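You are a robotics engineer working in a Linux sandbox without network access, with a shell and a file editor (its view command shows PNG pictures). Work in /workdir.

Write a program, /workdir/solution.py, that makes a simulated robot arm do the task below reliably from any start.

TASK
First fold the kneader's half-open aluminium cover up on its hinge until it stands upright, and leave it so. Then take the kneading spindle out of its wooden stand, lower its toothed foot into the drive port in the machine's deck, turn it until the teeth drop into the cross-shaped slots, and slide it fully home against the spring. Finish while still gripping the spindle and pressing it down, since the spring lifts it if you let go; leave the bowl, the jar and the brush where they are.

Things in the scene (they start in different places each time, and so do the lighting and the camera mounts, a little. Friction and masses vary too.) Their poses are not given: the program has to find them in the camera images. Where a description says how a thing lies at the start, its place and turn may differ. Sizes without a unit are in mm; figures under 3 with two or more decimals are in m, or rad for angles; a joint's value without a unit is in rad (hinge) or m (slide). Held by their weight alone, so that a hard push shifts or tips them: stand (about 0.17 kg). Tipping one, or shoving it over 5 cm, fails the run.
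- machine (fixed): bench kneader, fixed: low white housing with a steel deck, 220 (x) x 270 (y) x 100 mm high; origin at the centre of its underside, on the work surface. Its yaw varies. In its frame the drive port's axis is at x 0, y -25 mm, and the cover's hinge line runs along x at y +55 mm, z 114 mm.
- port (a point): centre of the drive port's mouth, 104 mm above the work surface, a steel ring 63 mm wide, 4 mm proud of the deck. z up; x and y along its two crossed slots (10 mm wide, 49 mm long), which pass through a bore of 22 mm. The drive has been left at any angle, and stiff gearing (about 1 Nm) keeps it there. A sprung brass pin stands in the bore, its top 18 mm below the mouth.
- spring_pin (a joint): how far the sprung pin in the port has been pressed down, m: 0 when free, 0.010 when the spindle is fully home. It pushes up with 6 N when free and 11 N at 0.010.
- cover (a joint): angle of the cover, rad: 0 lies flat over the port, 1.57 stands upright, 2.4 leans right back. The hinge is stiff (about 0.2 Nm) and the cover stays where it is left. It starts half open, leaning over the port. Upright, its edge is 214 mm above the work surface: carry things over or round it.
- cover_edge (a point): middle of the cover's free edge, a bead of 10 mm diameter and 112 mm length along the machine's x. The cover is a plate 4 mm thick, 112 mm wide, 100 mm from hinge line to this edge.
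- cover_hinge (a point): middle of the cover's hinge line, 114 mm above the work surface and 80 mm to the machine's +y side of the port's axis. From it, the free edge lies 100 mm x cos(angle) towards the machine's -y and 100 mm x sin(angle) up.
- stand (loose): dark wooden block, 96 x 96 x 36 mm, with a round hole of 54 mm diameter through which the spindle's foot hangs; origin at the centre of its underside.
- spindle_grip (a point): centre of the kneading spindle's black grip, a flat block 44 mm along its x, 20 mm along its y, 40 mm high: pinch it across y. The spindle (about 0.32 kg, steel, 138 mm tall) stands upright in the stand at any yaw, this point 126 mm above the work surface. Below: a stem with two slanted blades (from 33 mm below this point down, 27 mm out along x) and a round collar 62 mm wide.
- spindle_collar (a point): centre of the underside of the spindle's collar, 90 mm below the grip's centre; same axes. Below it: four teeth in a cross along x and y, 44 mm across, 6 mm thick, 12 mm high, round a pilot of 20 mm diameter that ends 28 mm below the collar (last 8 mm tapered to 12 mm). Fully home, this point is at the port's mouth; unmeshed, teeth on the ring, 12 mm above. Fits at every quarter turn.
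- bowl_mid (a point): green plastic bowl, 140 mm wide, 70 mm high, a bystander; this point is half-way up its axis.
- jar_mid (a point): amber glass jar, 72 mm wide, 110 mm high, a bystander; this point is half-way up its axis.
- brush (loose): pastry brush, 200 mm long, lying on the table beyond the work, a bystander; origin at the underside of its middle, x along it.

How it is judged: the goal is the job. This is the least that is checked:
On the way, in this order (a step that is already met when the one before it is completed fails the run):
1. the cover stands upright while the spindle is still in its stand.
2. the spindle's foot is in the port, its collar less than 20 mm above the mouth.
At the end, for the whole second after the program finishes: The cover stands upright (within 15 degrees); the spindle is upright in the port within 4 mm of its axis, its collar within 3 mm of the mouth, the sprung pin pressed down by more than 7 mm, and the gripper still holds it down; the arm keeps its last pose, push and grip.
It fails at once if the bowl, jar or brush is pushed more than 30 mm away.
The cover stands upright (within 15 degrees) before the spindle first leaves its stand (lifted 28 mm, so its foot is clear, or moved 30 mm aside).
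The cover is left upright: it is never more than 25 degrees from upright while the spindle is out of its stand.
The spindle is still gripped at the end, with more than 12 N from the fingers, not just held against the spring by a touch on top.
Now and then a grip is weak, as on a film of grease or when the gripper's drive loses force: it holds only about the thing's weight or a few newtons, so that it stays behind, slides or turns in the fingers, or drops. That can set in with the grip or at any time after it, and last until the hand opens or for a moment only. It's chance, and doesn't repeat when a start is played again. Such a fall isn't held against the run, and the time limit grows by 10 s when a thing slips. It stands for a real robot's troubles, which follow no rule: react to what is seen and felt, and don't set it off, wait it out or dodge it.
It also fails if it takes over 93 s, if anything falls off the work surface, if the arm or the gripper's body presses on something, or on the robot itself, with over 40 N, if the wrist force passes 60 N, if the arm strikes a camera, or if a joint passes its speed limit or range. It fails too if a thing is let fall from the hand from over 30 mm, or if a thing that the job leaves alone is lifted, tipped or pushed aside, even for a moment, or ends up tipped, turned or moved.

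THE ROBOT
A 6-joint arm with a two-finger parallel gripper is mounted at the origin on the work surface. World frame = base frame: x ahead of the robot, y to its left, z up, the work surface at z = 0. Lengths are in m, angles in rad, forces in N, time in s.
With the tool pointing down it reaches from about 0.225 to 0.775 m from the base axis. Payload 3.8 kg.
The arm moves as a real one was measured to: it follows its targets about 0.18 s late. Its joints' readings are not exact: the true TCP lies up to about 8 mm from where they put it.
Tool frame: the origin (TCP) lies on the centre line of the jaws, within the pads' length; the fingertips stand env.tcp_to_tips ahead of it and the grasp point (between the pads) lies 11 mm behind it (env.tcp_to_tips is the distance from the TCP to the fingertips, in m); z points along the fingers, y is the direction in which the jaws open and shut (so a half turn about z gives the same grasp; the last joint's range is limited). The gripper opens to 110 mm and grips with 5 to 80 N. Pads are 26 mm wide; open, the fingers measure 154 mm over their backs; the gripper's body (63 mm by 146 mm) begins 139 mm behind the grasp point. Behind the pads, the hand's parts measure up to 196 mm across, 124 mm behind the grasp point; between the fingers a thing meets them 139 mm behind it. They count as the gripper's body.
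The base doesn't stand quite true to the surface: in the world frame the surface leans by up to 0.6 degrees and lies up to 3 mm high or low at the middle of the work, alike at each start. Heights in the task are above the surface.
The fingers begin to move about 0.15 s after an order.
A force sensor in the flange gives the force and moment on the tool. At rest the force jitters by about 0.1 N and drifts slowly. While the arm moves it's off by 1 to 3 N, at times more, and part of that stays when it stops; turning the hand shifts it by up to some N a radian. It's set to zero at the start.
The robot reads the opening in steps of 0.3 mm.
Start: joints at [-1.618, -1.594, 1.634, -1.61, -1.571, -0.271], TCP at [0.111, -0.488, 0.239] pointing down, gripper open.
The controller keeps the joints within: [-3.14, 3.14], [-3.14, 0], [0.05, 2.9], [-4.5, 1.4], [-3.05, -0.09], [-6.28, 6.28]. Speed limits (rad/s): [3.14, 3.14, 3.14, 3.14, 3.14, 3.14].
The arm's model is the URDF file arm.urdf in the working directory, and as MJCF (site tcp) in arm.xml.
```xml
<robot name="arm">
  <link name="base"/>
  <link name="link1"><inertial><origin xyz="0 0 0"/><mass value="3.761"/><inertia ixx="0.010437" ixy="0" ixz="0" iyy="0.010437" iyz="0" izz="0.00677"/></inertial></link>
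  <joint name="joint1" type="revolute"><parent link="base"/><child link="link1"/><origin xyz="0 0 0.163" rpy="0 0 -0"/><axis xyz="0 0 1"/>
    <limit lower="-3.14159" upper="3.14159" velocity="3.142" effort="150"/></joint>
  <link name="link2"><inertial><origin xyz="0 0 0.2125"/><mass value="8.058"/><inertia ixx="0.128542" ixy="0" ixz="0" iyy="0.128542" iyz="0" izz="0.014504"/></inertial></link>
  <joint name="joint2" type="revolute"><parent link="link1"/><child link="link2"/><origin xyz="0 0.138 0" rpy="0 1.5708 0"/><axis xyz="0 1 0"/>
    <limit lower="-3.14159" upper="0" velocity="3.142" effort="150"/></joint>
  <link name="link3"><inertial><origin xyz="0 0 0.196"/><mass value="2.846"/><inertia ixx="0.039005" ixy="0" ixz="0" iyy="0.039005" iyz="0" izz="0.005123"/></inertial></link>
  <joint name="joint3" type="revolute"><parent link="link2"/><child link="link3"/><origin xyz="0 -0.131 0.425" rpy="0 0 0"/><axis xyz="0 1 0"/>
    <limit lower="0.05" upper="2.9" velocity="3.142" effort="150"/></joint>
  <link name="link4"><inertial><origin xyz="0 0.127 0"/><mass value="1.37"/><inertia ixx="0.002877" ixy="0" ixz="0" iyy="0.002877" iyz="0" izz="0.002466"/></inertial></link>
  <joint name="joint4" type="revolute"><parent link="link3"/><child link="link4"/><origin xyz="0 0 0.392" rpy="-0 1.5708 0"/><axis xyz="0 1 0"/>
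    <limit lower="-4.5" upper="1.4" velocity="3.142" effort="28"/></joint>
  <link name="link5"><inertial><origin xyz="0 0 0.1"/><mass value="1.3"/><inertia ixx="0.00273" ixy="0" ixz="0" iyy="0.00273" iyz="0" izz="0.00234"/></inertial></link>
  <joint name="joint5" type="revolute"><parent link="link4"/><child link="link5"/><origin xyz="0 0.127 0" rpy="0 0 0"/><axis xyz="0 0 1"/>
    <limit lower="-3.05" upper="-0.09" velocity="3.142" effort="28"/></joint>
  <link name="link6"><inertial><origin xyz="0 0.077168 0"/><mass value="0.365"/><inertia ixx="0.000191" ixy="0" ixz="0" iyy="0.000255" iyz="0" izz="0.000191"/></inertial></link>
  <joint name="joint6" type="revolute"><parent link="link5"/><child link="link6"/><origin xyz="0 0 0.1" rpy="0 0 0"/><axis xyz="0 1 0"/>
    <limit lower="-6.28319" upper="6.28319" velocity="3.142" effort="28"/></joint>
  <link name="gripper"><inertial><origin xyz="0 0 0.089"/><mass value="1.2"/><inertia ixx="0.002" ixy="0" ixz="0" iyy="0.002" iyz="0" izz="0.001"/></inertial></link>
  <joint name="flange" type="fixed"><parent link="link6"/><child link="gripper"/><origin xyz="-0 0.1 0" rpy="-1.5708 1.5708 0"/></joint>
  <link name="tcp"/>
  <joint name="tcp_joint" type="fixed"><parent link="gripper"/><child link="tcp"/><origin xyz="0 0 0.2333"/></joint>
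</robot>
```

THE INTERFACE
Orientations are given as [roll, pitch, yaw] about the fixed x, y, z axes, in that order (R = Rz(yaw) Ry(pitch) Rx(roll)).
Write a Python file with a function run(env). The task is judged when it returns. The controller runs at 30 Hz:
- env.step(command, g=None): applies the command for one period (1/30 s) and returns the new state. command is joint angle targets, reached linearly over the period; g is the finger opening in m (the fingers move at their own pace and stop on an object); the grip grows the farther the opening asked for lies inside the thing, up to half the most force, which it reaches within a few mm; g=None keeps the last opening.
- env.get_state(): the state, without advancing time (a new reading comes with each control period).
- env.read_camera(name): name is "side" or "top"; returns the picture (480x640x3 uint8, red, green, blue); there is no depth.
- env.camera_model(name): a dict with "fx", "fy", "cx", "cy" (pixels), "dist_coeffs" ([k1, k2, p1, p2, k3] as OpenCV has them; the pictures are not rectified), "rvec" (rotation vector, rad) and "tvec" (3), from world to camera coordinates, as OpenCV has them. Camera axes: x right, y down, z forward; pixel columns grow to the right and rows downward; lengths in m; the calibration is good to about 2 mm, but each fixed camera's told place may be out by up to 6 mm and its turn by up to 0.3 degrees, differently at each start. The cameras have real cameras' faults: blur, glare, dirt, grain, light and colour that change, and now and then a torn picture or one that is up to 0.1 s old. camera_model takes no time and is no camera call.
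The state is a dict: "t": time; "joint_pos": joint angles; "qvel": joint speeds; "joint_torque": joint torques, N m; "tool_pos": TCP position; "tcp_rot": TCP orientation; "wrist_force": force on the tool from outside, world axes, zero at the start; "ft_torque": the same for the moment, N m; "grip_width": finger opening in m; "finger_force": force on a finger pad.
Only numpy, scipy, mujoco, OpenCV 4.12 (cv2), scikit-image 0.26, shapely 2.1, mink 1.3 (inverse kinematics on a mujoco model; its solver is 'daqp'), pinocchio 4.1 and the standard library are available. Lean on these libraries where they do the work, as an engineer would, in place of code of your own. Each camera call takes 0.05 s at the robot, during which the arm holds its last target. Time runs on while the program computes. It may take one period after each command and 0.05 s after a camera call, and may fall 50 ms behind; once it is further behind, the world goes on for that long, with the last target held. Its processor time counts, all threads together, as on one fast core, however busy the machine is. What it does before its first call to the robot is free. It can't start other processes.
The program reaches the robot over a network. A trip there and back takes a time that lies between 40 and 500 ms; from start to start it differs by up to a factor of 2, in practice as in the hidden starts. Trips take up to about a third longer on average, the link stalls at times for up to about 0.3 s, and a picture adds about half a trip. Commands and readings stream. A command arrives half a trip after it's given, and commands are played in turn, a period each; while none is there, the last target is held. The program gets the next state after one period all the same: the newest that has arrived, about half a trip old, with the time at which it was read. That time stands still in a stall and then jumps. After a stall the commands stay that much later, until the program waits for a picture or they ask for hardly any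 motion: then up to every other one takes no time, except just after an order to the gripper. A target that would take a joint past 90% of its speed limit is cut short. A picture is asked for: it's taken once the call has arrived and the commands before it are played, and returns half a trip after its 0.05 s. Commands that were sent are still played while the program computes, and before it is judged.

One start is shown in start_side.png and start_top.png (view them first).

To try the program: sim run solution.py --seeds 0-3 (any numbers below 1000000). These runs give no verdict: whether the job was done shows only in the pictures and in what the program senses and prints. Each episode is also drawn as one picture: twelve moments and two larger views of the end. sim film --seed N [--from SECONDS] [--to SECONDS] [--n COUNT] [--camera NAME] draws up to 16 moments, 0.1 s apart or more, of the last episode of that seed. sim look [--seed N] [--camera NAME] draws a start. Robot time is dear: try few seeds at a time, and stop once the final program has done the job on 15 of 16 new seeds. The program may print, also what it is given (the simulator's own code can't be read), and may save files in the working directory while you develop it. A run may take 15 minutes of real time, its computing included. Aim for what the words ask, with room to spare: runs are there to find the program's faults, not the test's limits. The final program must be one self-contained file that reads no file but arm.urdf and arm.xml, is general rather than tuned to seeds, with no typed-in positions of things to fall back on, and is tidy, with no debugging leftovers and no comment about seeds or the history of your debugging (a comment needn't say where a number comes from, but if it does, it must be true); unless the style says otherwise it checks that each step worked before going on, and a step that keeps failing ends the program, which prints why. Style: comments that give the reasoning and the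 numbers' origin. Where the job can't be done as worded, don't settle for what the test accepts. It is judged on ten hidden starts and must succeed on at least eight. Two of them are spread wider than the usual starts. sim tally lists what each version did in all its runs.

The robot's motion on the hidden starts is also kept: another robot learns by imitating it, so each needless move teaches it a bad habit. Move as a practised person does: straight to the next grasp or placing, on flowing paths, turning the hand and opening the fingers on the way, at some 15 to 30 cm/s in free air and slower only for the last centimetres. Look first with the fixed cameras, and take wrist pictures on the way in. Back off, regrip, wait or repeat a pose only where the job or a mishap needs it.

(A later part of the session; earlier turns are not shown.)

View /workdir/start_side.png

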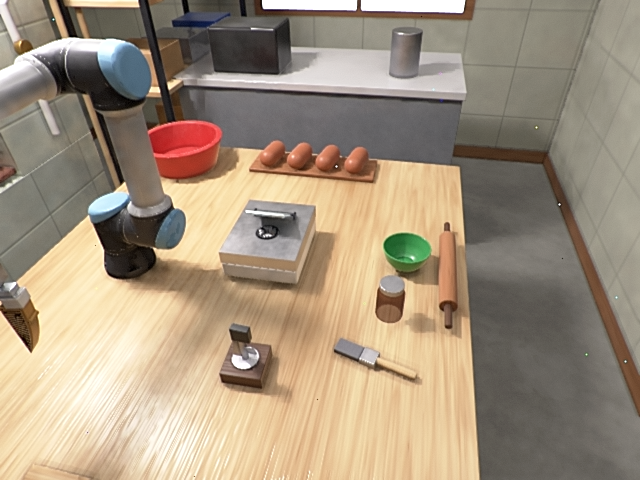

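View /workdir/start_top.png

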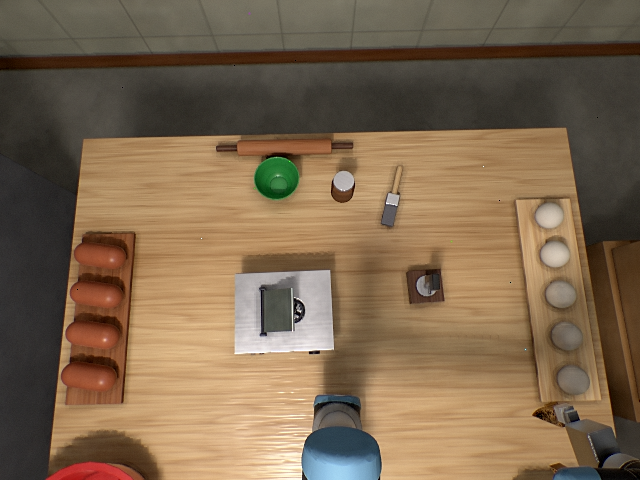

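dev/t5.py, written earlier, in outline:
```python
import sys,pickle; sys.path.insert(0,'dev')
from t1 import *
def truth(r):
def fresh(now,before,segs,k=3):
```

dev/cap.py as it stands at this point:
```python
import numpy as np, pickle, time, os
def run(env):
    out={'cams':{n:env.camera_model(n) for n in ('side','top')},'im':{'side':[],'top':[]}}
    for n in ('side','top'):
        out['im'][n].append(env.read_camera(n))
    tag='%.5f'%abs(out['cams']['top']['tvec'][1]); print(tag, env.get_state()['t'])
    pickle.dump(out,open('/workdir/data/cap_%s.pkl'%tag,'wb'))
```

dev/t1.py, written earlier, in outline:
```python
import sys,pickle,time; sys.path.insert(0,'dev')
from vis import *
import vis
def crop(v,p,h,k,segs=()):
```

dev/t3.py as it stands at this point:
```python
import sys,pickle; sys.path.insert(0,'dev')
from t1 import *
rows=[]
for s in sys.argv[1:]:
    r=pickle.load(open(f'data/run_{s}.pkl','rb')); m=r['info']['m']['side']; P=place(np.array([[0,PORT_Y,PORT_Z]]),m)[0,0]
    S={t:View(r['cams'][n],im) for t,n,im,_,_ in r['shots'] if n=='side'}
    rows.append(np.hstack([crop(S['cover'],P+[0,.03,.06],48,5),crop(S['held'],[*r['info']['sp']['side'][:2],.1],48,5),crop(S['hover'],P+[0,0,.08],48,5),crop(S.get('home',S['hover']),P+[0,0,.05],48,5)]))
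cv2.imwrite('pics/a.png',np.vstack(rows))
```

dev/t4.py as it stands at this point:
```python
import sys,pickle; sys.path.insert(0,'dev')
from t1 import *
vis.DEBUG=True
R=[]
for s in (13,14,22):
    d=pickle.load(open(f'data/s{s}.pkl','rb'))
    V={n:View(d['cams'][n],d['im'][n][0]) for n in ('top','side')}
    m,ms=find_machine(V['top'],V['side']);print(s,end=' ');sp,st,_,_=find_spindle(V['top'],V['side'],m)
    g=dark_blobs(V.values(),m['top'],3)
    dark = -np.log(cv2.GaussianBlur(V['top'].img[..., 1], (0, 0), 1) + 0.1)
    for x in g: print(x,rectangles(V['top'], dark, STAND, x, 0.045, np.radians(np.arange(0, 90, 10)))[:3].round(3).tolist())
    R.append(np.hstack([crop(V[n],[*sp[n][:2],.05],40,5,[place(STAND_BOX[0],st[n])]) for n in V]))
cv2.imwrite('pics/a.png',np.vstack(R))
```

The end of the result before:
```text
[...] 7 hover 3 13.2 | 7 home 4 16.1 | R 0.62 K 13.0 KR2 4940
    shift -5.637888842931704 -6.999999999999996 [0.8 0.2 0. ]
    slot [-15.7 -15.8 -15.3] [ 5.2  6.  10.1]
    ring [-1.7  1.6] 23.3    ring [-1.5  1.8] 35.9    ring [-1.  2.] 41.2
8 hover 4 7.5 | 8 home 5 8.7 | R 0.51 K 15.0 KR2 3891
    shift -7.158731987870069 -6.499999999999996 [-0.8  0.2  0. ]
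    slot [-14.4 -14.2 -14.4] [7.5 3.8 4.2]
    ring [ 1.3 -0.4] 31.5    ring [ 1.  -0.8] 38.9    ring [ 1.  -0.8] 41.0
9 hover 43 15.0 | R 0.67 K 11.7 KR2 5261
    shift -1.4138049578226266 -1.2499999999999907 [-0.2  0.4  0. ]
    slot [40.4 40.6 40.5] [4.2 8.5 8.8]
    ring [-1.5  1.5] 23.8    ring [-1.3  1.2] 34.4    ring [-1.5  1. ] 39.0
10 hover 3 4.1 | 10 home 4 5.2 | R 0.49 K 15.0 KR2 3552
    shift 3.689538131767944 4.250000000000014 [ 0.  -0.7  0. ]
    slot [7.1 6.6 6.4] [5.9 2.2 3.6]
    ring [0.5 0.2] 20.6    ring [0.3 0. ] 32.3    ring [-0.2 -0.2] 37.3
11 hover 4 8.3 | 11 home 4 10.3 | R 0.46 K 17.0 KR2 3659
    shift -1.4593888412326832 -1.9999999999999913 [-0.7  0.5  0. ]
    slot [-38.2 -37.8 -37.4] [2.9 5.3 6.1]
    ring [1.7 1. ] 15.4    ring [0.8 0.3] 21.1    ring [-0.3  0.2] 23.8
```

```bash
cd /workdir; cat > dev/t9.py <<'E'
import sys,pickle; sys.path.insert(0,'dev')
from t5 import *
H=np.arange(-.004,.044,.001)
def ch(view,pose):
    P=place(np.array([[0,PORT_Y,PORT_Z]]),pose)[0,0]
    a0=np.arctan2(*(view.eye-P)[1::-1])
    def band(radii,half):
        a=a0+np.linspace(-half,half,15)
        pts=(np.array(radii)[:,None,None]*np.c_[np.cos(a),np.sin(a),0*a]).reshape(-1,3)
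        return view.sample(view.project(P+pts+H[:,None,None]*[0,0,1])).mean(-1)
    return np.percentile(band([.012,.017,.022,.027],1.5),15,axis=1)-band([.035,.038],1).mean(1)
for s in range(12):
    r=pickle.load(open(f'data/run_{s}.pkl','rb')); I=r['info']; L=r['log']
    for t,n,im,_,_ in r['shots']:
        if n=='side' and t in('home','miss','hover','cover'):
            v=View(r['cams'][n],im); c=ch(v,I['m']['side']); print(s,t,'%.0f %.2f'%(H[c.argmax()]*1e3,c.max()),np.round(c[[5,16,32]]*100),end=' | ')
    print()
def basis(p):
    R=np.hypot(*p); u=p/R
    return np.c_[np.array([-u[1],u[0]])*R,u]
for rr,k in ((.0345,0),(.0345,.5),(.0345,1),(.036,1)):
  w=np.array([.5,.2]);A=[];b=[];kind=[];SC=[]
  for s in range(4,12):
    r=pickle.load(open(f'data/run_{s}.pkl','rb')); I=r['info']
    v=[View(r['cams'][n],im) for t,n,im,_,_ in r['shots'] if (t,n)==('held','top')][0]
    p,sc=maximise(lambda p:v.edges(place(circle(rr,.102,12,PORT_Y),p),3,np.full(3,-1/3)).sum(-1),I['m']['top'],(.004,.004,0),(9,9,1)); I['m']['top']+=k*(p-I['m']['top']);SC.append(sc)
    fu=lambda d:d['top']+w*(d['side']-d['top'])
    S=fu({n:I['sp'][n][:2] for n in I['sp']}); P=fu({n:place(np.array([[0,PORT_Y,0]]),I['m'][n])[0,0,:2] for n in I['m']})
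    g=I['grasp']; j=np.array([np.sin(g[3]),-np.cos(g[3])])
    A.append(j@basis(S)); b.append(j@(S+I['shift']-g[:2])); kind.append(0)
    d=(P-S-I['shift'])-(I['hover'][:2]+truth(r)-g[:2])
    A+=list(basis(P)-basis(S)); b+=list(d); kind+=[1,2]
  A,b,kind=map(np.array,(A,b,kind))
  x=np.linalg.lstsq(A,b,rcond=None)[0]; e=(b-A@x)*1e3
  print(rr,k,np.mean(SC),x*1e3,np.array([np.sqrt((e[kind==k]**2).mean()) for k in range(3)]))
E
python dev/t9.py
```

```text
0 cover 30 0.07 [ -6. -25.   7.] | 0 hover 41 0.06 [-10. -16.  -7.] | 0 home 6 0.20 [ -1.  -3. -24.] | 
1 cover 5 0.06 [ -8. -17. -28.] | 1 hover 39 0.16 [-14. -15. -11.] | 1 home 7 0.33 [ -0.  14. -22.] | 
2 cover 4 0.05 [ -1. -17.  -3.] | 2 hover 31 0.14 [ -2. -15.  12.] | 2 home 3 0.17 [13. -3. -8.] | 
3 cover 5 0.09 [ -1. -10. -17.] | 3 hover 5 0.07 [-4. -7.  4.] | 3 home 4 0.17 [11. -4. -8.] | 
4 cover 4 0.04 [-5. -9. -1.] | 4 hover 25 0.07 [-4. -9.  6.] | 4 home 4 0.14 [ 9. -3. -1.] | 
5 cover 6 0.11 [-12.   1. -34.] | 5 hover 42 0.20 [-17.  -2. -14.] | 5 miss 36 0.28 [-20.   2.   5.] | 5 home 13 0.43 [-27.  40.  -4.] | 
6 cover 6 0.10 [-5. -4. -6.] | 6 hover 33 0.11 [-5. -4.  9.] | 6 home 4 0.16 [ 7. -1. -3.] | 
7 cover 7 0.07 [ -6.  -7. -27.] | 7 hover 6 0.11 [-7.  0.  3.] | 7 home 6 0.25 [  5.  10. -15.] | 
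8 cover 3 0.06 [  1. -10.  -0.] | 8 hover 31 0.07 [-3. -8.  5.] | 8 home 4 0.20 [11. -4. -9.] | 
9 cover 7 0.06 [ -8.  -3. -22.] | 9 hover 43 0.34 [-11.  -2.  -2.] | 
10 cover 3 0.00 [ -2. -10.  -2.] | 10 hover 26 -0.00 [-2. -4. -1.] | 10 home 5 0.04 [  1.  -2. -10.] | 
11 cover 4 0.06 [ -1. -20.  -2.] | 11 hover 34 0.15 [ -3. -10.  10.] | 11 home 5 0.26 [17. -3. -5.] | 
0.0345 0 38.10714886895262 [-7.4 -3.3] [1.6 1.2 1.6]
0.0345 0.5 38.10714886895262 [-7.6 -3.4] [1.6 1.3 1.4]
0.0345 1 38.10714886895262 [-7.9 -3.5] [1.6 1.3 1.2]
0.036 1 36.27664974636278 [-7.8 -3.5] [1.6 1.3 1.3]
```

Create /workdir/solution.py:
```python
"""Fold the kneader's cover upright, then seat the kneading spindle in the drive port.

1. Look: fit the known shapes of machine, cover, stand and spindle to the edges in both cameras.
2. Push the cover's bead along its arc with the inside of one open finger.
3. Pinch the spindle. While the fingers close, check the cover and read the angle of the slots.
4. Carry it to the port, arriving a little short of a slot.
5. Do the rest by touch, since the wrist hides the port from above and the steel collar hardly
   shows against the steel deck: sink, turn until the teeth drop, press home, keep pressing.

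Units are m, rad, N and s. A thing's pose is (x, y, yaw) on the work surface. The hand always
points down, so its pose is (x, y, z, yaw, finger opening).
"""
from collections import deque

import cv2
import mink
import mujoco
import numpy as np
from scipy.ndimage import maximum_filter1d

# ---- Sizes from the task description, each in its thing's own frame ----
DECK = (0.220, 0.270, 0.100)
PORT = np.array([0.0, -0.025, 0.104])
HINGE_Y, HINGE_Z = 0.055, 0.114
COVER_LENGTH, COVER_HALF_WIDTH, BEAD_RADIUS = 0.100, 0.056, 0.005
UPRIGHT = np.pi / 2
STAND = (0.096, 0.096, 0.036)
GRIP, GRIP_Z = (0.044, 0.020, 0.040), 0.126
COLLAR_RADIUS = 0.031
PILOT = 0.028            # the pilot's tip lies this far below the collar
TEETH = 0.012            # collar above the mouth while the teeth rest on the ring ...
PIN = 0.010              # ... and when the pilot just touches the sprung pin
SPINDLE_WEIGHT = 3.1     # 0.32 kg
REACH = (0.225, 0.775)
GRASP_POINT = 0.011      # behind the TCP
OPEN = 0.110
DT = 1 / 30

# ---- Estimated from the pictures ----
COLLAR_THICKNESS = 0.005
BEZEL_RADIUS = 0.0345    # outer edge of the dark rim round the port

# ---- Measured on this arm ----
# The true TCP lies slightly clockwise and inward of where the joints put it. Both figures are a
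# least-squares fit to how far the closing fingers shifted the spindle and how far the bore
# shifted the pilot. They leave about 1.6 mm of scatter; the pilot's taper takes up 5 mm.
BASE_TURN, REACH_SHORTFALL = 0.007, 0.003
# Give under a vertical load: the servos yield 1/15 mm per N (as seen by the joints) at 0.53 m
# from the base and more further out; about 1/35 mm per N more is not seen by the joints.
SERVO_GIVE_PER_M, HIDDEN_GIVE = 1 / 15000 / 0.53, 1 / 35000
SIDE_GIVE = 0.0005       # sideways at the pilot, m per N not seen by the joints
# Wrist moment per N of side force on the pilot. Side forces are read from the moment, which
# is far steadier than the force channels.
LEVER = 0.37

# ---- Choices ----
CRUISE = 0.28            # m/s in free air
TURN_RATE = 1.3          # rad/s in free air
READY = 0.050            # opening round the grip: 15 mm to spare on each side
SHORT_OF_SLOT = np.radians(12)   # a 6 mm tooth has 5 degrees of play each way in a 10 mm slot
TRIES = 4


class Failure(Exception):
    """The job cannot go on; the message says why."""


class Slipped(Exception):
    """What the hand feels no longer fits a spindle held where it was gripped."""


# --------------------------------------------------------------------------------------------
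# Geometry
# --------------------------------------------------------------------------------------------

def heading(angle):
    return np.array([np.cos(angle), np.sin(angle)])


def bearing(xy):
    return np.arctan2(xy[1], xy[0])


def nearest(angle, reference, period):
    """The angle that equals `angle` up to whole periods and lies closest to `reference`."""
    return reference + (angle - reference + period / 2) % period - period / 2


def place(points, poses):
    """Points (..., 3) of a thing, in the world, for each of N poses: shape (N, ..., 3)."""
    x, y, yaw = np.atleast_2d(poses).T.reshape(3, -1, *[1] * (points.ndim - 1))
    c, s = np.cos(yaw), np.sin(yaw)
    px, py, pz = np.moveaxis(points, -1, 0)
    return np.stack([x + c * px - s * py, y + s * px + c * py, pz + 0 * x], -1)


def outline(x, y, z):
    """Segments (n, 2, 3) that join the given points at height z."""
    points = np.c_[x, y, np.full(len(x), z)]
    return np.stack([points[:-1], points[1:]], 1)


def circle(radius, z, y=0.0):
    """A 12-gon, anticlockwise; 2.3 % oversize so that its sides straddle the circle."""
    x, dy = 1.023 * radius * heading(np.linspace(0, 2 * np.pi, 13))
    return outline(x, y + dy, z)


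def rectangle(width, length, z):
    """Each side is cut in three, so that glare on one part does not cancel the rest."""
    t = np.linspace(0, 4, 13)
    return outline(np.interp(t, range(5), [-1, 1, 1, -1, -1]) * width / 2,
                   np.interp(t, range(5), [-1, -1, 1, 1, -1]) * length / 2, z)


def box(size, z):
    """The 12 edges of a box centred at height z, and the normals of the faces at each edge."""
    edges, normals = [], []
    for k in range(3):
        along, u, v = np.roll(np.eye(3), k, 0)
        for a, b in ((-1, -1), (-1, 1), (1, -1), (1, 1)):
            edges.append([(a * u + b * v + end * along) * size / 2 + (0, 0, z) for end in (-1, 1)])
            normals.append([a * u, b * v])
    return np.array(edges), np.array(normals)


def on_cover(x, r, angle):
    """Machine-frame point of the cover, x along its hinge and r out from it."""
    return np.stack([x + 0 * angle, HINGE_Y - r * np.cos(angle), HINGE_Z + r * np.sin(angle)], -1)


DECK_EDGES = rectangle(*DECK)
BEZEL = circle(BEZEL_RADIUS, PORT[2] - 0.002, PORT[1])
HINGE = np.array([[x, HINGE_Y, HINGE_Z] for x in (-COVER_HALF_WIDTH, COVER_HALF_WIDTH)])
STAND_BOX = box(STAND, STAND[2] / 2)
GRIP_BOX = box(GRIP, GRIP_Z)
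COLLAR = circle(COLLAR_RADIUS, STAND[2] + COLLAR_THICKNESS)


# --------------------------------------------------------------------------------------------
# Seeing
#
# Each camera's told place is off by several mm, so every thing gets its own pose per camera,
# and these are blended afterwards.
# --------------------------------------------------------------------------------------------

def squash(contrast):
    """About the signed square root: many faint edges in the right place beat one glaring one."""
    return contrast / np.sqrt(np.abs(contrast) + 0.02)


class View:
    """One undistorted picture with its camera."""

    def __init__(self, model, rgb):
        K = np.array([[model['fx'], 0, model['cx']], [0, model['fy'], model['cy']], [0, 0, 1.0]])
        R = cv2.Rodrigues(np.asarray(model['rvec'], float))[0]
        t = np.asarray(model['tvec'], float)
        self.P = K @ np.c_[R, t]
        self.eye = -R.T @ t
        maps = cv2.initUndistortRectifyMap(K, np.asarray(model['dist_coeffs'], float), None, K,
                                           rgb.shape[1::-1], cv2.CV_32FC1)
        rgb = cv2.remap(rgb, *maps, cv2.INTER_CUBIC, borderMode=cv2.BORDER_REPLICATE)
        # The root evens out light and shade; the blur tames the grain.
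        self.image = cv2.GaussianBlur(np.sqrt(rgb.astype(np.float32) / 255), (0, 0), 0.7)

    def project(self, points):
        h = points @ self.P[:, :3].T + self.P[:, 3]
        return h[..., :2] / h[..., 2:]

    def sample(self, pixels):
        where = pixels.reshape(len(pixels), -1, 2).astype(np.float32)
        colour = cv2.remap(self.image, where, None, cv2.INTER_LINEAR,
                           borderMode=cv2.BORDER_REPLICATE)
        return colour.reshape(*pixels.shape[:-1], 3)

    def strips(self, segments, offsets, samples):
        """Mean colour along each segment at each offset (px, to its left), and its length in px."""
        ends = self.project(segments)
        start, span = ends[..., :1, :], ends[..., 1:, :] - ends[..., :1, :]
        length = np.linalg.norm(span, axis=-1, keepdims=True) + 1e-6
        left = span[..., ::-1] * (1, -1) / length
        along = start + span * ((np.arange(samples) + 0.5) / samples)[:, None]
        return [self.sample(along + k * left).mean(-2) for k in offsets], length[..., 0, 0]

    def edges(self, segments, samples, tint=None):
        """How well each segment lies on an edge: any edge, or one with more `tint` to its left."""
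        (left, right), length = self.strips(segments, (0.9, -0.9), samples)
        step = left - right
        return length * squash(np.sqrt((step ** 2).mean(-1)) if tint is None else step @ tint)

    def stripes(self, segments):
        """How well each segment lies on a bright stripe about 3 px wide (negative: a dark one)."""
        (middle, left, right), length = self.strips(segments, (0, 2.5, -2.5), 8)
        return length * (squash((middle - left).mean(-1)) + squash((middle - right).mean(-1))) / 2

    def plan(self, channel, z, yaw):
        """`channel` redrawn on the plane at height z, with the matrix from its pixels to x, y."""
        size = 200   # 1.2 m at PLAN_STEP, centred on the middle of the arm's reach ahead
        axes = PLAN_STEP * np.c_[heading(yaw), heading(yaw + np.pi / 2)]
        to_xy = np.c_[axes, (np.mean(REACH), 0) - axes @ np.full(2, size / 2)]
        to_pixel = self.P @ np.vstack([to_xy, (0, 0, z), (0, 0, 1)])
        return cv2.warpPerspective(channel, to_pixel, (size, size), borderMode=cv2.BORDER_REPLICATE,
                                   flags=cv2.INTER_LINEAR | cv2.WARP_INVERSE_MAP), to_xy


PLAN_STEP = 0.006
# The two cameras may each be off by 6 mm and 0.3 degrees, and the side one looks along y at a
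# slant, which stretches its error there. This is how far they can disagree in x and y.
DISAGREE = (0.020, 0.030, 0)


def maximise(score, centre, half_range, count, rounds):
    """Best pose and its score on a grid that shrinks round the best point each round."""
    half_range, count = np.array(half_range, float), np.array(count)
    for _ in range(rounds):
        axes = [c + np.linspace(-h, h, n) for c, h, n in zip(centre, half_range, count)]
        poses = np.stack(np.meshgrid(*axes), -1).reshape(-1, 3)
        scores = score(poses)
        centre = poses[scores.argmax()]
        half_range = half_range * np.minimum(1.4 / np.maximum(count - 1, 1), 0.55)
        count = np.minimum(count, 3)
    return centre, scores.max()


def peaks(score, to_xy, yaw=0.0):
    """Rows (x, y, yaw, score) for the local maxima that lie ahead of the base and within reach."""
    row, column = np.nonzero((score == cv2.dilate(score, np.ones((11, 11)))) & (score > 0))
    xy = np.c_[column, row, np.ones(len(row))] @ to_xy.T
    radius = np.hypot(*xy.T)
    usable = (radius > REACH[0]) & (radius < REACH[1] + 0.05) & (xy[:, 0] > 0.15)
    return np.c_[xy, np.full(len(row), yaw), score[row, column]][usable]


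def strongest(rows, count):
    """The poses of the best few rows from `peaks`, at least 40 mm apart."""
    poses = []
    while len(rows) and len(poses) < count:
        poses.append(rows[rows[:, 3].argmax(), :3])
        rows = rows[np.hypot(*(rows[:, :2] - poses[-1][:2]).T) > 0.04]
    return poses


def deck_guesses(top):
    """Deck-sized rectangles that are bluer than their surroundings, as steel is on wood."""
    blue = np.log(top.image[..., 2] + 0.1) - np.log(top.image[..., 0] + 0.1)
    blue = cv2.GaussianBlur(blue, (0, 0), 1.2)
    w, h = (round(side / 2 / PLAN_STEP) for side in DECK[:2])
    rows = []
    for yaw in np.radians(np.arange(-90, 90, 5)):
        plan, to_xy = top.plan(blue, DECK[2], yaw)
        dy, dx = np.gradient(plan)
        dx, dy = cv2.blur(dx, (1, 2 * h - 3)), cv2.blur(dy, (2 * w - 3, 1))
        sides = [np.roll(dx, w, 1), -np.roll(dx, -w, 1), np.roll(dy, h, 0), -np.roll(dy, -h, 0)]
        rows.append(peaks(np.sqrt(np.maximum(sides, 0)).sum(0), to_xy, yaw))
    return strongest(np.vstack(rows), 2)


def find_machine(views):
    """The machine's pose in each camera, and the weaker of the two fits' scores."""
    top, side = views['top'], views['side']

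    def in_top(poses):
        return top.edges(place(DECK_EDGES, poses), 8).sum(-1)

    def in_side(poses):   # this camera sees the port's dark rim under the half-open cover
        return (side.edges(place(DECK_EDGES, poses), 8).sum(-1)
                + 2 * side.edges(place(BEZEL, poses), 3, np.full(3, -1 / 3)).sum(-1))

    best = None, 0
    for guess in deck_guesses(top):
        pose, top_score = maximise(in_top, guess, (0.005, 0.005, 0.05), (5, 5, 5), 6)
        # The deck looks the same after a half turn; the dark hinge bar tells which way it faces.
        both = np.array([pose, pose + (0, 0, np.pi)])
        pose = both[top.stripes(place(HINGE, both)).argmin()]
        other, side_score = maximise(in_side, pose, DISAGREE, (15, 15, 1), 5)
        if min(top_score, side_score) > best[1]:
            best = {'top': pose, 'side': other}, min(top_score, side_score)
    return best


COVER_ANGLES = np.arange(0.1, 2.4, 0.01)


def cover_scores(views, machine):
    """Evidence for each of COVER_ANGLES: the bright bead and, less telling, the plate's flanks."""
    def lines(ends):
        return np.array([[on_cover(x, r, COVER_ANGLES) for x, r in pair] for pair in ends]
                        ).transpose(2, 0, 1, 3)

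    half = COVER_HALF_WIDTH
    bead = lines([((x, COVER_LENGTH), (x + half, COVER_LENGTH)) for x in (-half, 0)])
    flanks = lines([((x, r), (x, r + 0.045)) for x in (-half, half) for r in (0.01, 0.055)])
    total = 0
    for name, view in views.items():
        score = (view.stripes(place(bead, machine[name])[0]).sum(-1)
                 + 0.5 * view.edges(place(flanks, machine[name])[0], 6).sum(-1))
        # The glint lies on a different part of the bead for each camera, about 0.05 rad apart,
        # so each peak is widened until the two overlap.
        total = total + 0.8 * maximum_filter1d(score, 7) + 0.2 * score
    return total


def box_score(view, shape, poses):
    """Fit of a box: its silhouette counts fully, edges between two seen faces a little."""
    edges = place(shape[0], poses)
    normals = place(shape[1], poses * (0, 0, 1))
    faces_seen = (((view.eye - edges[..., :1, :]) * normals).sum(-1) > 0).sum(-1)
    return (np.array([0, 1, 0.3])[faces_seen] * view.edges(edges, 5)).sum(-1)


def collar_score(view, poses):
    """Fit of the collar on the stand. Grey on red-brown stands out most in blue."""
    return view.edges(place(COLLAR, poses), 3, np.array([-0.1, 0.3, 0.8])).sum(-1)


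def stand_guesses(views, machine):
    """Stand-sized patches, away from the machine, darker than nearly all round in both cameras."""
    ring = np.round(0.084 / PLAN_STEP * heading(np.arange(8) * np.pi / 4).T).astype(int)
    total = 0
    for view in views.values():
        plan, to_xy = view.plan(np.log(view.image[..., 1] + 0.05), 0.03, 0.0)
        fine = cv2.blur(plan, (5, 5))
        # The second darkest of eight neighbours, so that one may be a shadow or another thing.
        around = np.sort([np.roll(fine, shift, (0, 1)) for shift in ring], 0)[1]
        total = total + np.sqrt(np.maximum(around - cv2.blur(plan, (15, 15)), 0))
    rows = peaks(total, to_xy)
    return strongest(rows[np.hypot(*(rows[:, :2] - machine['top'][:2]).T) > 0.15], 5)


def fit_spindle(views, near, leeway):
    """The standing spindle's pose in each view, within `leeway` of `near`, and its grip's score."""
    count = int(leeway / 0.001) | 1
    spots = {name: maximise(lambda poses: collar_score(view, poses), near[name],
                            (leeway, leeway, 0), (count, count, 1), 4)[0]
             for name, view in views.items()}
    yaws = np.radians(np.arange(0, 180, 4))
    nudges = (-0.0015, 0, 0.0015)   # allow for the collar fit's own error, half a pixel
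    total = 0
    for name, view in views.items():
        x, y, _ = spots[name]
        poses = np.array([(x + a, y + b, yaw) for a in nudges for b in nudges for yaw in yaws])
        total = total + box_score(view, GRIP_BOX, poses).reshape(-1, len(yaws)).max(0)
    return {name: np.r_[spot[:2], yaws[total.argmax()]] for name, spot in spots.items()}, total.max()


def find_spindle(views, machine):
    """The spindle's pose in each camera, and the score of the stand with the collar on it."""
    top, side = views['top'], views['side']

    def stand_in(view):
        return lambda poses: box_score(view, STAND_BOX, poses) + collar_score(view, poses)

    stand, best = None, 0
    for guess in stand_guesses(views, machine):
        # Start from the collar: the stand's own outline is easily mistaken for its shadow's.
        pose, _ = maximise(lambda poses: collar_score(top, poses), guess,
                           (0.063, 0.063, 0), (37, 37, 1), 2)
        pose, top_score = maximise(stand_in(top), pose, (0.002, 0.002, 0.75), (3, 3, 13), 3)
        other, side_score = maximise(stand_in(side), pose, DISAGREE, (13, 13, 1), 3)
        if top_score + side_score > best:
            stand, best = {'top': pose, 'side': other}, top_score + side_score
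    return stand and fit_spindle(views, stand, 0.007)[0], best


def slot_wave(view, machine_pose):
    """Fourth harmonic of the darkness round the bore; its phase is four times the slots' yaw."""
    angles = np.linspace(0, 2 * np.pi, 48, endpoint=False)
    radii = np.linspace(0.014, 0.023, 5)[:, None, None]   # between the bore and the slots' ends
    points = place(PORT, machine_pose) + radii * np.c_[heading(angles).T, 0 * angles]
    return -(view.sample(view.project(points)).mean((0, 2)) * np.exp(4j * angles)).mean()


def blend(poses):
    """One pose from the two cameras', trusting the side camera less along its line of sight."""
    return poses['top'] + (0.45, 0.2, 0) * (poses['side'] - poses['top'])


# --------------------------------------------------------------------------------------------
# Moving
# --------------------------------------------------------------------------------------------

def for_arm(xy):
    """Where to send the TCP so that it truly arrives at xy."""
    return (np.hypot(*xy[:2]) + REACH_SHORTFALL) * heading(bearing(xy) + BASE_TURN)


def periods(seconds):
    return range(round(seconds / DT))


class Arm:
    """Streams hand poses to the robot. `pose` is the last one sent, `state` the newest reading."""

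    # Paths are straight legs run through this half-second window, which rounds their corners
    # (by about 10 mm at cruising speed) and eases them in and out.
    WINDOW = np.hanning(17)[1:-1] / np.hanning(17).sum()

    def __init__(self, env):
        self.env = env
        self.configuration = mink.Configuration(mujoco.MjModel.from_xml_path('arm.xml'))
        self.task = mink.FrameTask('tcp', 'site', position_cost=1.0, orientation_cost=1.0)
        self.state = env.get_state()
        self.recent = deque([self.state], 4)
        self.configuration.update(np.array(self.state['joint_pos']))
        self.pose = np.r_[self.state['tool_pos'], self.state['tcp_rot'][2], OPEN]

    def step(self, pose):
        opening = float(pose[4]) if abs(pose[4] - self.pose[4]) > 1e-9 else None
        self.pose = np.array(pose)
        down = mink.SO3.from_rpy_radians(np.pi, 0, pose[3])
        self.task.set_target(mink.SE3.from_rotation_and_translation(down, self.pose[:3]))
        for _ in range(2):   # the target has moved 10 mm at most, so two Newton steps do
            speeds = mink.solve_ik(self.configuration, [self.task], DT, 'daqp', damping=1e-8)
            self.configuration.integrate_inplace(speeds, DT)
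        self.state = self.env.step(self.configuration.q.copy(), opening)
        self.recent.append(self.state)

    def mean(self, key):
        return np.mean([state[key] for state in self.recent], 0)

    def hold(self, seconds):
        for _ in periods(seconds):
            self.step(self.pose)

    def fingers(self, opening, seconds):
        """Change the opening gradually; at their own pace the fingers would slap the spindle."""
        for value in np.linspace(self.pose[4], opening, len(periods(seconds)) + 1)[1:]:
            self.step(np.r_[self.pose[:4], value])

    def smoothed(self, samples):
        padded = np.pad(samples, ((len(self.WINDOW) - 1,) * 2, (0, 0)), 'edge')
        return np.stack([np.convolve(c, self.WINDOW, 'valid') for c in padded.T], 1)

    def move(self, legs, until=lambda: False):
        """Flow through legs of (pose, speed). If `until` comes true, ease to a stop: False."""
        poses = np.array([self.pose] + [pose for pose, _ in legs])
        change = np.diff(poses, axis=0)
        durations = np.maximum(np.linalg.norm(change[:, :3], axis=1) / [v for _, v in legs],
                               np.abs(change[:, 3]) / TURN_RATE)
        times = np.r_[0, np.cumsum(durations + 1e-6)]
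        ticks = np.arange(DT, times[-1] + 2 * DT, DT)
        samples = np.stack([np.interp(ticks, times, c) for c in poses.T], 1)
        # High and far out, the elbow would straighten and have to spin fast. By the link lengths
        # in arm.urdf, this keeps the wrist within 0.80 m of the shoulder (0.817 m is straight).
        limit = np.hypot(np.sqrt(0.80 ** 2 - (samples[:, 2] + 0.170) ** 2) + 0.100, 0.134)
        samples[:, :2] *= np.minimum(1, limit / np.hypot(*samples[:, :2].T))[:, None]
        for k, pose in enumerate(self.smoothed(samples)):
            self.step(pose)
            if until():
                for rest in self.smoothed(samples[:k + 1])[k + 1:]:
                    self.step(rest)
                return False
        return True

    def easiest_yaw(self, yaw, xy):
        """Of `yaw` and its half turn, the one that takes less turning of the wrist on going to xy."""
        return nearest(yaw, self.pose[3] + bearing(xy) - bearing(self.pose), np.pi)

    def empty(self):
        """The fingers have closed well past the 20 mm grip."""
        return self.state['grip_width'] < 0.012

    def firm(self):
        """The fingers squeeze the grip across its flats, with at least half of the usual 40 N."""
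        return 0.015 < self.state['grip_width'] < 0.023 and self.state['finger_force'] > 20


# --------------------------------------------------------------------------------------------
# Seating the spindle by touch
# --------------------------------------------------------------------------------------------

class Seating:
    """From just above the port to fully home.

    A command shows in the readings only about half a second later, and the arm is stiff: some
    11 N per mm. So no command here runs more than a set lead ahead of the last *measured* pose,
    which bounds the contact force whatever the link's delays and stalls.
    """

    MOST = 40     # N that the lead could cause at worst; the wrist's limit is 60
    LIGHT = 11    # N on the teeth while turning: enough to snap them 1 mm into the slots
    HOME = 22     # N to finish with: twice what the spring pushes back

    def __init__(self, arm, home_z, direction):
        self.arm = arm
        self.home_z = home_z         # TCP height at which the collar should meet the mouth
        self.direction = direction   # +1 or -1: the way to the nearest slot
        self.meshed = False
        self.tare(0.0)

    def tare(self, borne):
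        """Zero the sensor, which shifts with every move, given the N that the port now bears."""
        self.zero_force = self.arm.mean('wrist_force')[2] - borne
        self.zero_moment = self.arm.mean('ft_torque')

    @property
    def height(self):
        """The collar's height above the mouth, unless the spindle has slid in the fingers."""
        return self.arm.state['tool_pos'][2] - self.home_z

    @property
    def up(self):
        return self.arm.state['wrist_force'][2] - self.zero_force

    @property
    def side(self):
        moment = self.arm.state['ft_torque'] - self.zero_moment
        return np.array([-moment[1], moment[0]]) / LEVER

    @property
    def twist(self):
        return self.arm.state['ft_torque'][2] - self.zero_moment[2]

    def comply(self, push, expect=np.inf, turn=0, xy=None):
        """One period of pressing down with `push` N while giving way sideways.

        Down to the height `expect` it sinks at the full lead, as no hard contact is due before.
        `turn` (+1 or -1) turns the hand; `xy` steers it instead of giving way.
        """
        arm = self.arm
        pose, at = arm.pose.copy(), arm.state['tool_pos']

        give = SERVO_GIVE_PER_M * np.hypot(*at[:2]) + HIDDEN_GIVE
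        unloaded = at[2] + HIDDEN_GIVE * self.up
        goal = max(unloaded - self.MOST * give, min(self.home_z + expect, unloaded - push * give))
        pose[2] += np.clip(0.5 * (goal - pose[2]), -0.015 * DT, 0.015 * DT)

        # Under 0.5 N is noise; and pressed on harder than the spring, friction holds the spindle
        # so stiffly that giving way would only rock it.
        force = np.hypot(*self.side)
        if xy is not None:
            pose[:2] = xy
        elif force > 0.5 and self.up < 13:
            centred = at[:2] + SIDE_GIVE * self.side * (1 - 0.5 / force)
            pose[:2] += np.clip(0.12 * (centred - pose[:2]), -0.01 * DT, 0.01 * DT)

        if turn:
            # The teeth fit over 10 degrees. With a lead of 7 the hand is still inside that
            # window when the drop is felt, and need not turn back.
            lead = turn * nearest(pose[3] - arm.state['tcp_rot'][2], 0, 2 * np.pi)
            pose[3] += turn * np.clip(np.radians(7) - lead, 0, 0.35 * DT)
        elif abs(self.twist) > 0.15:   # ease the teeth off the slots' sides
            pose[3] += np.clip(0.1 * self.twist, -0.1, 0.1) * DT

        arm.step(pose)
        if arm.empty():
            raise Failure('the spindle dropped out of the hand at the port')

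    def sink(self):
        """Go down until the foot rests on something."""
        felt = 0
        for _ in periods(20):
            self.comply(self.LIGHT, expect=TEETH - 0.001)
            # On the pilot's taper the port pushes about as much sideways as up: not a rest.
            felt = felt + 1 if self.up - np.hypot(*self.side) > 4 else 0
            if felt == 3:
                return
            if self.height < PIN - 0.005:
                raise Slipped('the hand sank past the ring and the pin without feeling them')
        raise Failure('the pilot jams on its way into the bore')

    def find_bore(self):
        """The pilot seems to stand on the ring: slide it round a widening spiral until it drops."""
        centre, start = self.arm.pose[:2].copy(), self.height
        radius = angle = 0.0
        for _ in periods(25):
            resting = 2 < self.up < 9
            caught_up = np.hypot(*(self.arm.pose[:2] - self.arm.state['tool_pos'][:2])) < 0.0045
            if resting and caught_up:
                # The taper catches within 5 mm, so begin that far out and gain 5 mm a turn.
                if radius < 0.005:
                    radius += 0.015 * DT
                else:
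                    angle += 0.015 * DT / radius
                    radius = 0.005 * (1 + angle / (2 * np.pi))
            self.comply(6, xy=centre + radius * heading(angle) if self.up > 2 else None)
            if self.height < start - 0.0015:
                return
            if np.hypot(*self.side) > 7:   # more than friction under 6 N can be: it is in already
                self.arm.move([(np.r_[centre, self.arm.pose[2:]], 0.02)])
                raise Slipped('the pilot is in the bore, but the spindle hangs low in the fingers')
        raise Failure('the pilot does not find the bore')

    def turn(self):
        """Turn under light pressure until the teeth drop. Returns how far they have yet to go."""
        start, yaw = self.height, self.arm.pose[3]
        for _ in periods(20):
            self.comply(self.LIGHT, turn=self.direction)
            if self.up < 2.5:             # 2 mm of free fall between the ring and the pin
                return TEETH
            if abs(self.twist) > 0.45:    # against a slot's side: they were in from the start
                return PIN
            if self.height < start - 0.005 or abs(self.arm.pose[3] - yaw) > np.radians(110):
                break
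        raise Slipped('turning did not drop the teeth')

    def press(self, start, travel):
        """Slide home against the spring, `travel` below the height `start`, and stay there."""
        home, solid = start - travel, 0
        for _ in periods(12):
            self.comply(self.HOME, expect=home - 0.0012)
            # The spring gives 6 to 11 N, so 16 N for a third of a second is a hard stop.
            solid = solid + 1 if self.up > 16 else 0
            if solid == 10:
                if self.height > home + 0.002:
                    self.meshed = False
                    raise Slipped('it stopped short of home')
                if not self.arm.firm():
                    raise Slipped('the fingers have lost their force')
                return
            if self.height < home + PIN - 0.004:
                self.meshed = self.up > 3.5
                if not self.meshed:
                    raise Slipped('the hand went down without the spring pushing back')
            if self.height < home - 0.003:
                raise Slipped('the fingers slid down the grip')
        raise Slipped('no hard stop was felt')

    def regrip(self):
        """With its pilot in the bore the spindle stands by itself: let go and take it afresh."""
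        arm = self.arm
        for _ in periods(1.0):   # unload the spring first, or it would throw the spindle up
            if self.up < 4:
                break
            arm.step(arm.pose + (0, 0, 0.01 * DT, 0, 0))
        arm.fingers(0.036, 0.4)
        arm.hold(0.2)
        rest_z = self.home_z + (PIN if self.meshed else TEETH)
        arm.move([(np.r_[arm.pose[:2], rest_z, arm.pose[3:]], 0.05)])
        arm.fingers(0.012, 0.35)
        self.tare(SPINDLE_WEIGHT)   # the readings are from before the fingers touch
        arm.fingers(0.0, 0.1)
        arm.hold(0.5)

    def run(self):
        for _ in range(TRIES):
            try:
                self.sink()
                while self.height > PILOT - 0.006:
                    self.find_bore()
                    self.sink()
                start = self.height
                self.press(start, PIN if self.meshed else self.turn())
                print(f'Spindle home after {1000 * (start - self.height):.1f} mm of travel, held '
                      f"down with {self.up:.0f} N in a grip of {self.arm.state['finger_force']:.0f} N.")
                return
            except Slipped as slip:
                print(f'Gripping again: {slip}.')
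                self.regrip()
        raise Failure('the spindle would not go home')


# --------------------------------------------------------------------------------------------
# The job
# --------------------------------------------------------------------------------------------

class Job:
    def __init__(self, env):
        self.env = env
        self.arm = Arm(env)
        self.cameras = {name: env.camera_model(name) for name in ('top', 'side')}
        self.machine = self.spindle = None   # poses per camera
        self.cover = None                    # angle
        self.slots = 0                       # sum of slot_wave over the pictures so far

    def look(self, *names):
        return {name: View(self.cameras[name], self.env.read_camera(name)) for name in names}

    def survey(self):
        """Find everything from the start pose, where the arm hides nothing."""
        for _ in range(TRIES):   # another pair of pictures helps when one was torn or glared
            views = self.look('top', 'side')
            # On sample pictures, true fits scored over 65 and 110, and false stands about 80.
            self.machine, score = find_machine(views)
            if score < 45:
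                continue
            self.spindle, score = find_spindle(views, self.machine)
            if score < 90:
                continue
            self.cover = COVER_ANGLES[cover_scores(views, self.machine).argmax()]
            self.slots = slot_wave(views['side'], self.machine['side'])
            return
        raise Failure('the machine and the spindle were not both found in the pictures')

    def cover_legs(self):
        """Legs that straddle the bead, sweep it upright with one finger's pad, and lift off.

        A push needs no grip on the bead, and where the flat pad stops sets the angle:
        5 mm of error is 3 degrees.
        """
        machine = blend(self.machine)
        yaw = self.arm.easiest_yaw(machine[2], machine)
        way = 1 if self.cover < UPRIGHT else -1

        def at(angle, gap=0.0, lift=0.0):
            # The TCP goes 14 mm below the bead, which then bears on the middle of the pad.
            offset = (0, way * (OPEN / 2 - BEAD_RADIUS - gap), lift - 0.014)
            point = place(on_cover(0, COVER_LENGTH, angle) + offset, machine)[0]
            return np.r_[for_arm(point), point[2], yaw, OPEN]

        # Lifted by 60 mm, the fingertips clear the bead by 33 mm.
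        return ([(at(self.cover, 0.028, 0.06), CRUISE), (at(self.cover, 0.02), 0.15)]
                + [(at(angle), 0.09) for angle in np.linspace(self.cover, UPRIGHT, 8)]
                + [(at(UPRIGHT, 0.0), 0.01), (at(UPRIGHT, 0.012, 0.06), 0.15)])

    def reach_for_spindle(self, legs):
        """Go on from `legs` to the spindle, coming down round its grip for the last 40 mm."""
        spindle = blend(self.spindle)
        last = legs[-1][0] if legs else self.arm.pose
        xy = for_arm(spindle)
        yaw = nearest(spindle[2], last[3] + bearing(xy) - bearing(last), np.pi)
        grasp_z = GRIP_Z - GRASP_POINT
        # Stay above the upright cover (219 mm) for as long as the hand is near the machine.
        high = np.r_[xy + 0.25 * (last[:2] - xy), max(last[2], 0.245), yaw, READY]
        self.arm.move(legs + [(high, CRUISE),
                              (np.r_[xy, grasp_z + 0.075, yaw, READY], CRUISE),
                              (np.r_[xy, grasp_z + 0.04, yaw, READY], 0.2),
                              (np.r_[xy, grasp_z, yaw, READY], 0.1)])

    def grasp(self):
        """Close the fingers, using the time they take to look at the cover, slots and spindle."""
        arm = self.arm
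        arm.fingers(0.012, 0.4)
        arm.fingers(0.0, 0.1)
        views = self.look('top', 'side')
        arm.hold(0.1)
        for _ in periods(0.7):   # the reading may be late
            if arm.firm():
                break
            arm.step(arm.pose)

        # The arm may hide the cover from one camera, so a stray edge can score about as well as
        # the bead. Only a clearly better fit away from upright counts against the push.
        scores = cover_scores(views, self.machine)
        upright = np.abs(COVER_ANGLES - UPRIGHT) < np.radians(10)
        if scores.max() < 1.15 * scores[upright].max():
            scores = np.where(upright, scores, -np.inf)
        self.cover = COVER_ANGLES[scores.argmax()]
        self.slots += slot_wave(views['top'], self.machine['top'])

        # The jaws have drawn the spindle onto their centre line; see by how much.
        shifts = np.arange(-0.012, 0.012, 0.00025)[:, None] * np.r_[heading(arm.pose[3] + np.pi / 2), 0]
        shift = shifts[collar_score(views['side'], self.spindle['side'] + shifts).argmax()]
        self.spindle = {name: np.r_[(pose + shift)[:2], arm.pose[3]]
                        for name, pose in self.spindle.items()}

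    def carry(self):
        """Lift the spindle out and bring it just above the port. None if it left the hand."""
        arm = self.arm
        start, width = arm.pose.copy(), arm.mean('grip_width')
        machine = blend(self.machine)
        # Going by the step from spindle to port cancels the cameras' common error, and any
        # offset of the spindle in the hand.
        aim = start[:2] + for_arm(place(PORT, machine)[0]) - for_arm(blend(self.spindle))
        slot = nearest(np.angle(self.slots) / 4, start[3], np.pi / 2)
        direction = 1 if slot > start[3] else -1
        yaw = slot - direction * SHORT_OF_SLOT
        # Likewise for heights: the collar lies on the stand's top now.
        home_z = start[2] + PORT[2] - STAND[2]
        distance = np.hypot(*(aim - start[:2]))

        def at(along, tip_z):
            """`along` m on the way, with the pilot's tip `tip_z` above the work surface."""
            share = along / distance
            return np.r_[start[:2] + share * (aim - start[:2]), tip_z + home_z - PORT[2] + PILOT,
                         start[3] + share * (yaw - start[3]), 0.0]

        # Straight up out of the stand, then above the deck and the 110 mm jar, and above the
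        # cover's bead wherever the 31 mm collar would pass within 20 mm of it.
        legs = [(at(0, 0.075), 0.15), (at(0.03, 0.15), CRUISE)]
        alongs = np.arange(0.04, distance - 0.02, 0.005)
        bead = place(np.linspace(*HINGE, 12), machine)[0, :, :2]
        close = [s for s in alongs if np.hypot(*(bead - at(s, 0)[:2]).T).min() < 0.056]
        if close:
            legs += [(at(max(close[0] - 0.03, 0.04), 0.24), CRUISE), (at(close[-1], 0.24), CRUISE)]
        else:
            legs += [(at(distance / 2, 0.175), CRUISE), (at(distance - 0.03, 0.17), CRUISE)]
        # The last leg is already as slow as the seating, so the sensor can be zeroed in passing.
        legs += [(at(distance, 0.155), 0.2), (at(distance, PORT[2] + 0.013), 0.08),
                 (at(distance, PORT[2] + 0.009), 0.008)]

        # The fingers close up as the grip slides towards their tips (0.6 mm for 20 mm). Then the
        # foot hangs lower than planned, and the way down has to be felt from higher up.
        def in_doubt():
            sliding = arm.mean('grip_width') < width - 0.0005 or not arm.firm()
            return sliding and np.hypot(*(arm.pose[:2] - aim)) < 0.04

        if not arm.move(legs, until=lambda: arm.empty() or in_doubt()):
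            if not arm.empty():
                arm.move([(at(distance, 0.155), 0.1)], until=arm.empty)
        for _ in periods(2):
            if np.linalg.norm(arm.state['tool_pos'] - arm.pose[:3]) < 0.005 or arm.empty():
                break
            arm.step(arm.pose)
        return None if arm.empty() else Seating(arm, home_z, direction)

    def let_go(self):
        """Open, rise clear of the spindle if still beside it, and find it in its stand again."""
        arm = self.arm
        arm.fingers(READY, 0.3)
        arm.move([(np.r_[arm.pose[:2], max(arm.pose[2], 0.2), arm.pose[3:]], 0.15)])
        for _ in range(2):
            seen, score = fit_spindle(self.look('side'), self.spindle, 0.016)
            if score > 10:   # on sample pictures the standing grip scored over 13
                moved = seen['side'] - self.spindle['side']
                self.spindle = {name: pose + moved for name, pose in self.spindle.items()}
                return
        raise Failure('the spindle has fallen and no longer stands in its stand')

    def run(self):
        self.survey()
        for _ in range(TRIES):
            if abs(self.cover - UPRIGHT) > np.radians(10):
                self.reach_for_spindle(self.cover_legs())
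            else:
                self.reach_for_spindle([])
            self.grasp()
            print(f'Cover at {np.degrees(self.cover):.0f} degrees.')
            if abs(self.cover - UPRIGHT) > np.radians(10):
                why = 'the cover is not upright'
            elif not self.arm.firm():
                why = 'the fingers have no firm hold on the spindle'
            elif seating := self.carry():
                return seating.run()
            else:
                why = 'the spindle slid out of the hand'
            print(f'Trying again: {why}.')
            self.let_go()
        raise Failure(why)


def run(env):
    try:
        Job(env).run()
    except Failure as failure:
        print(f'Stopped: {failure}.')
```

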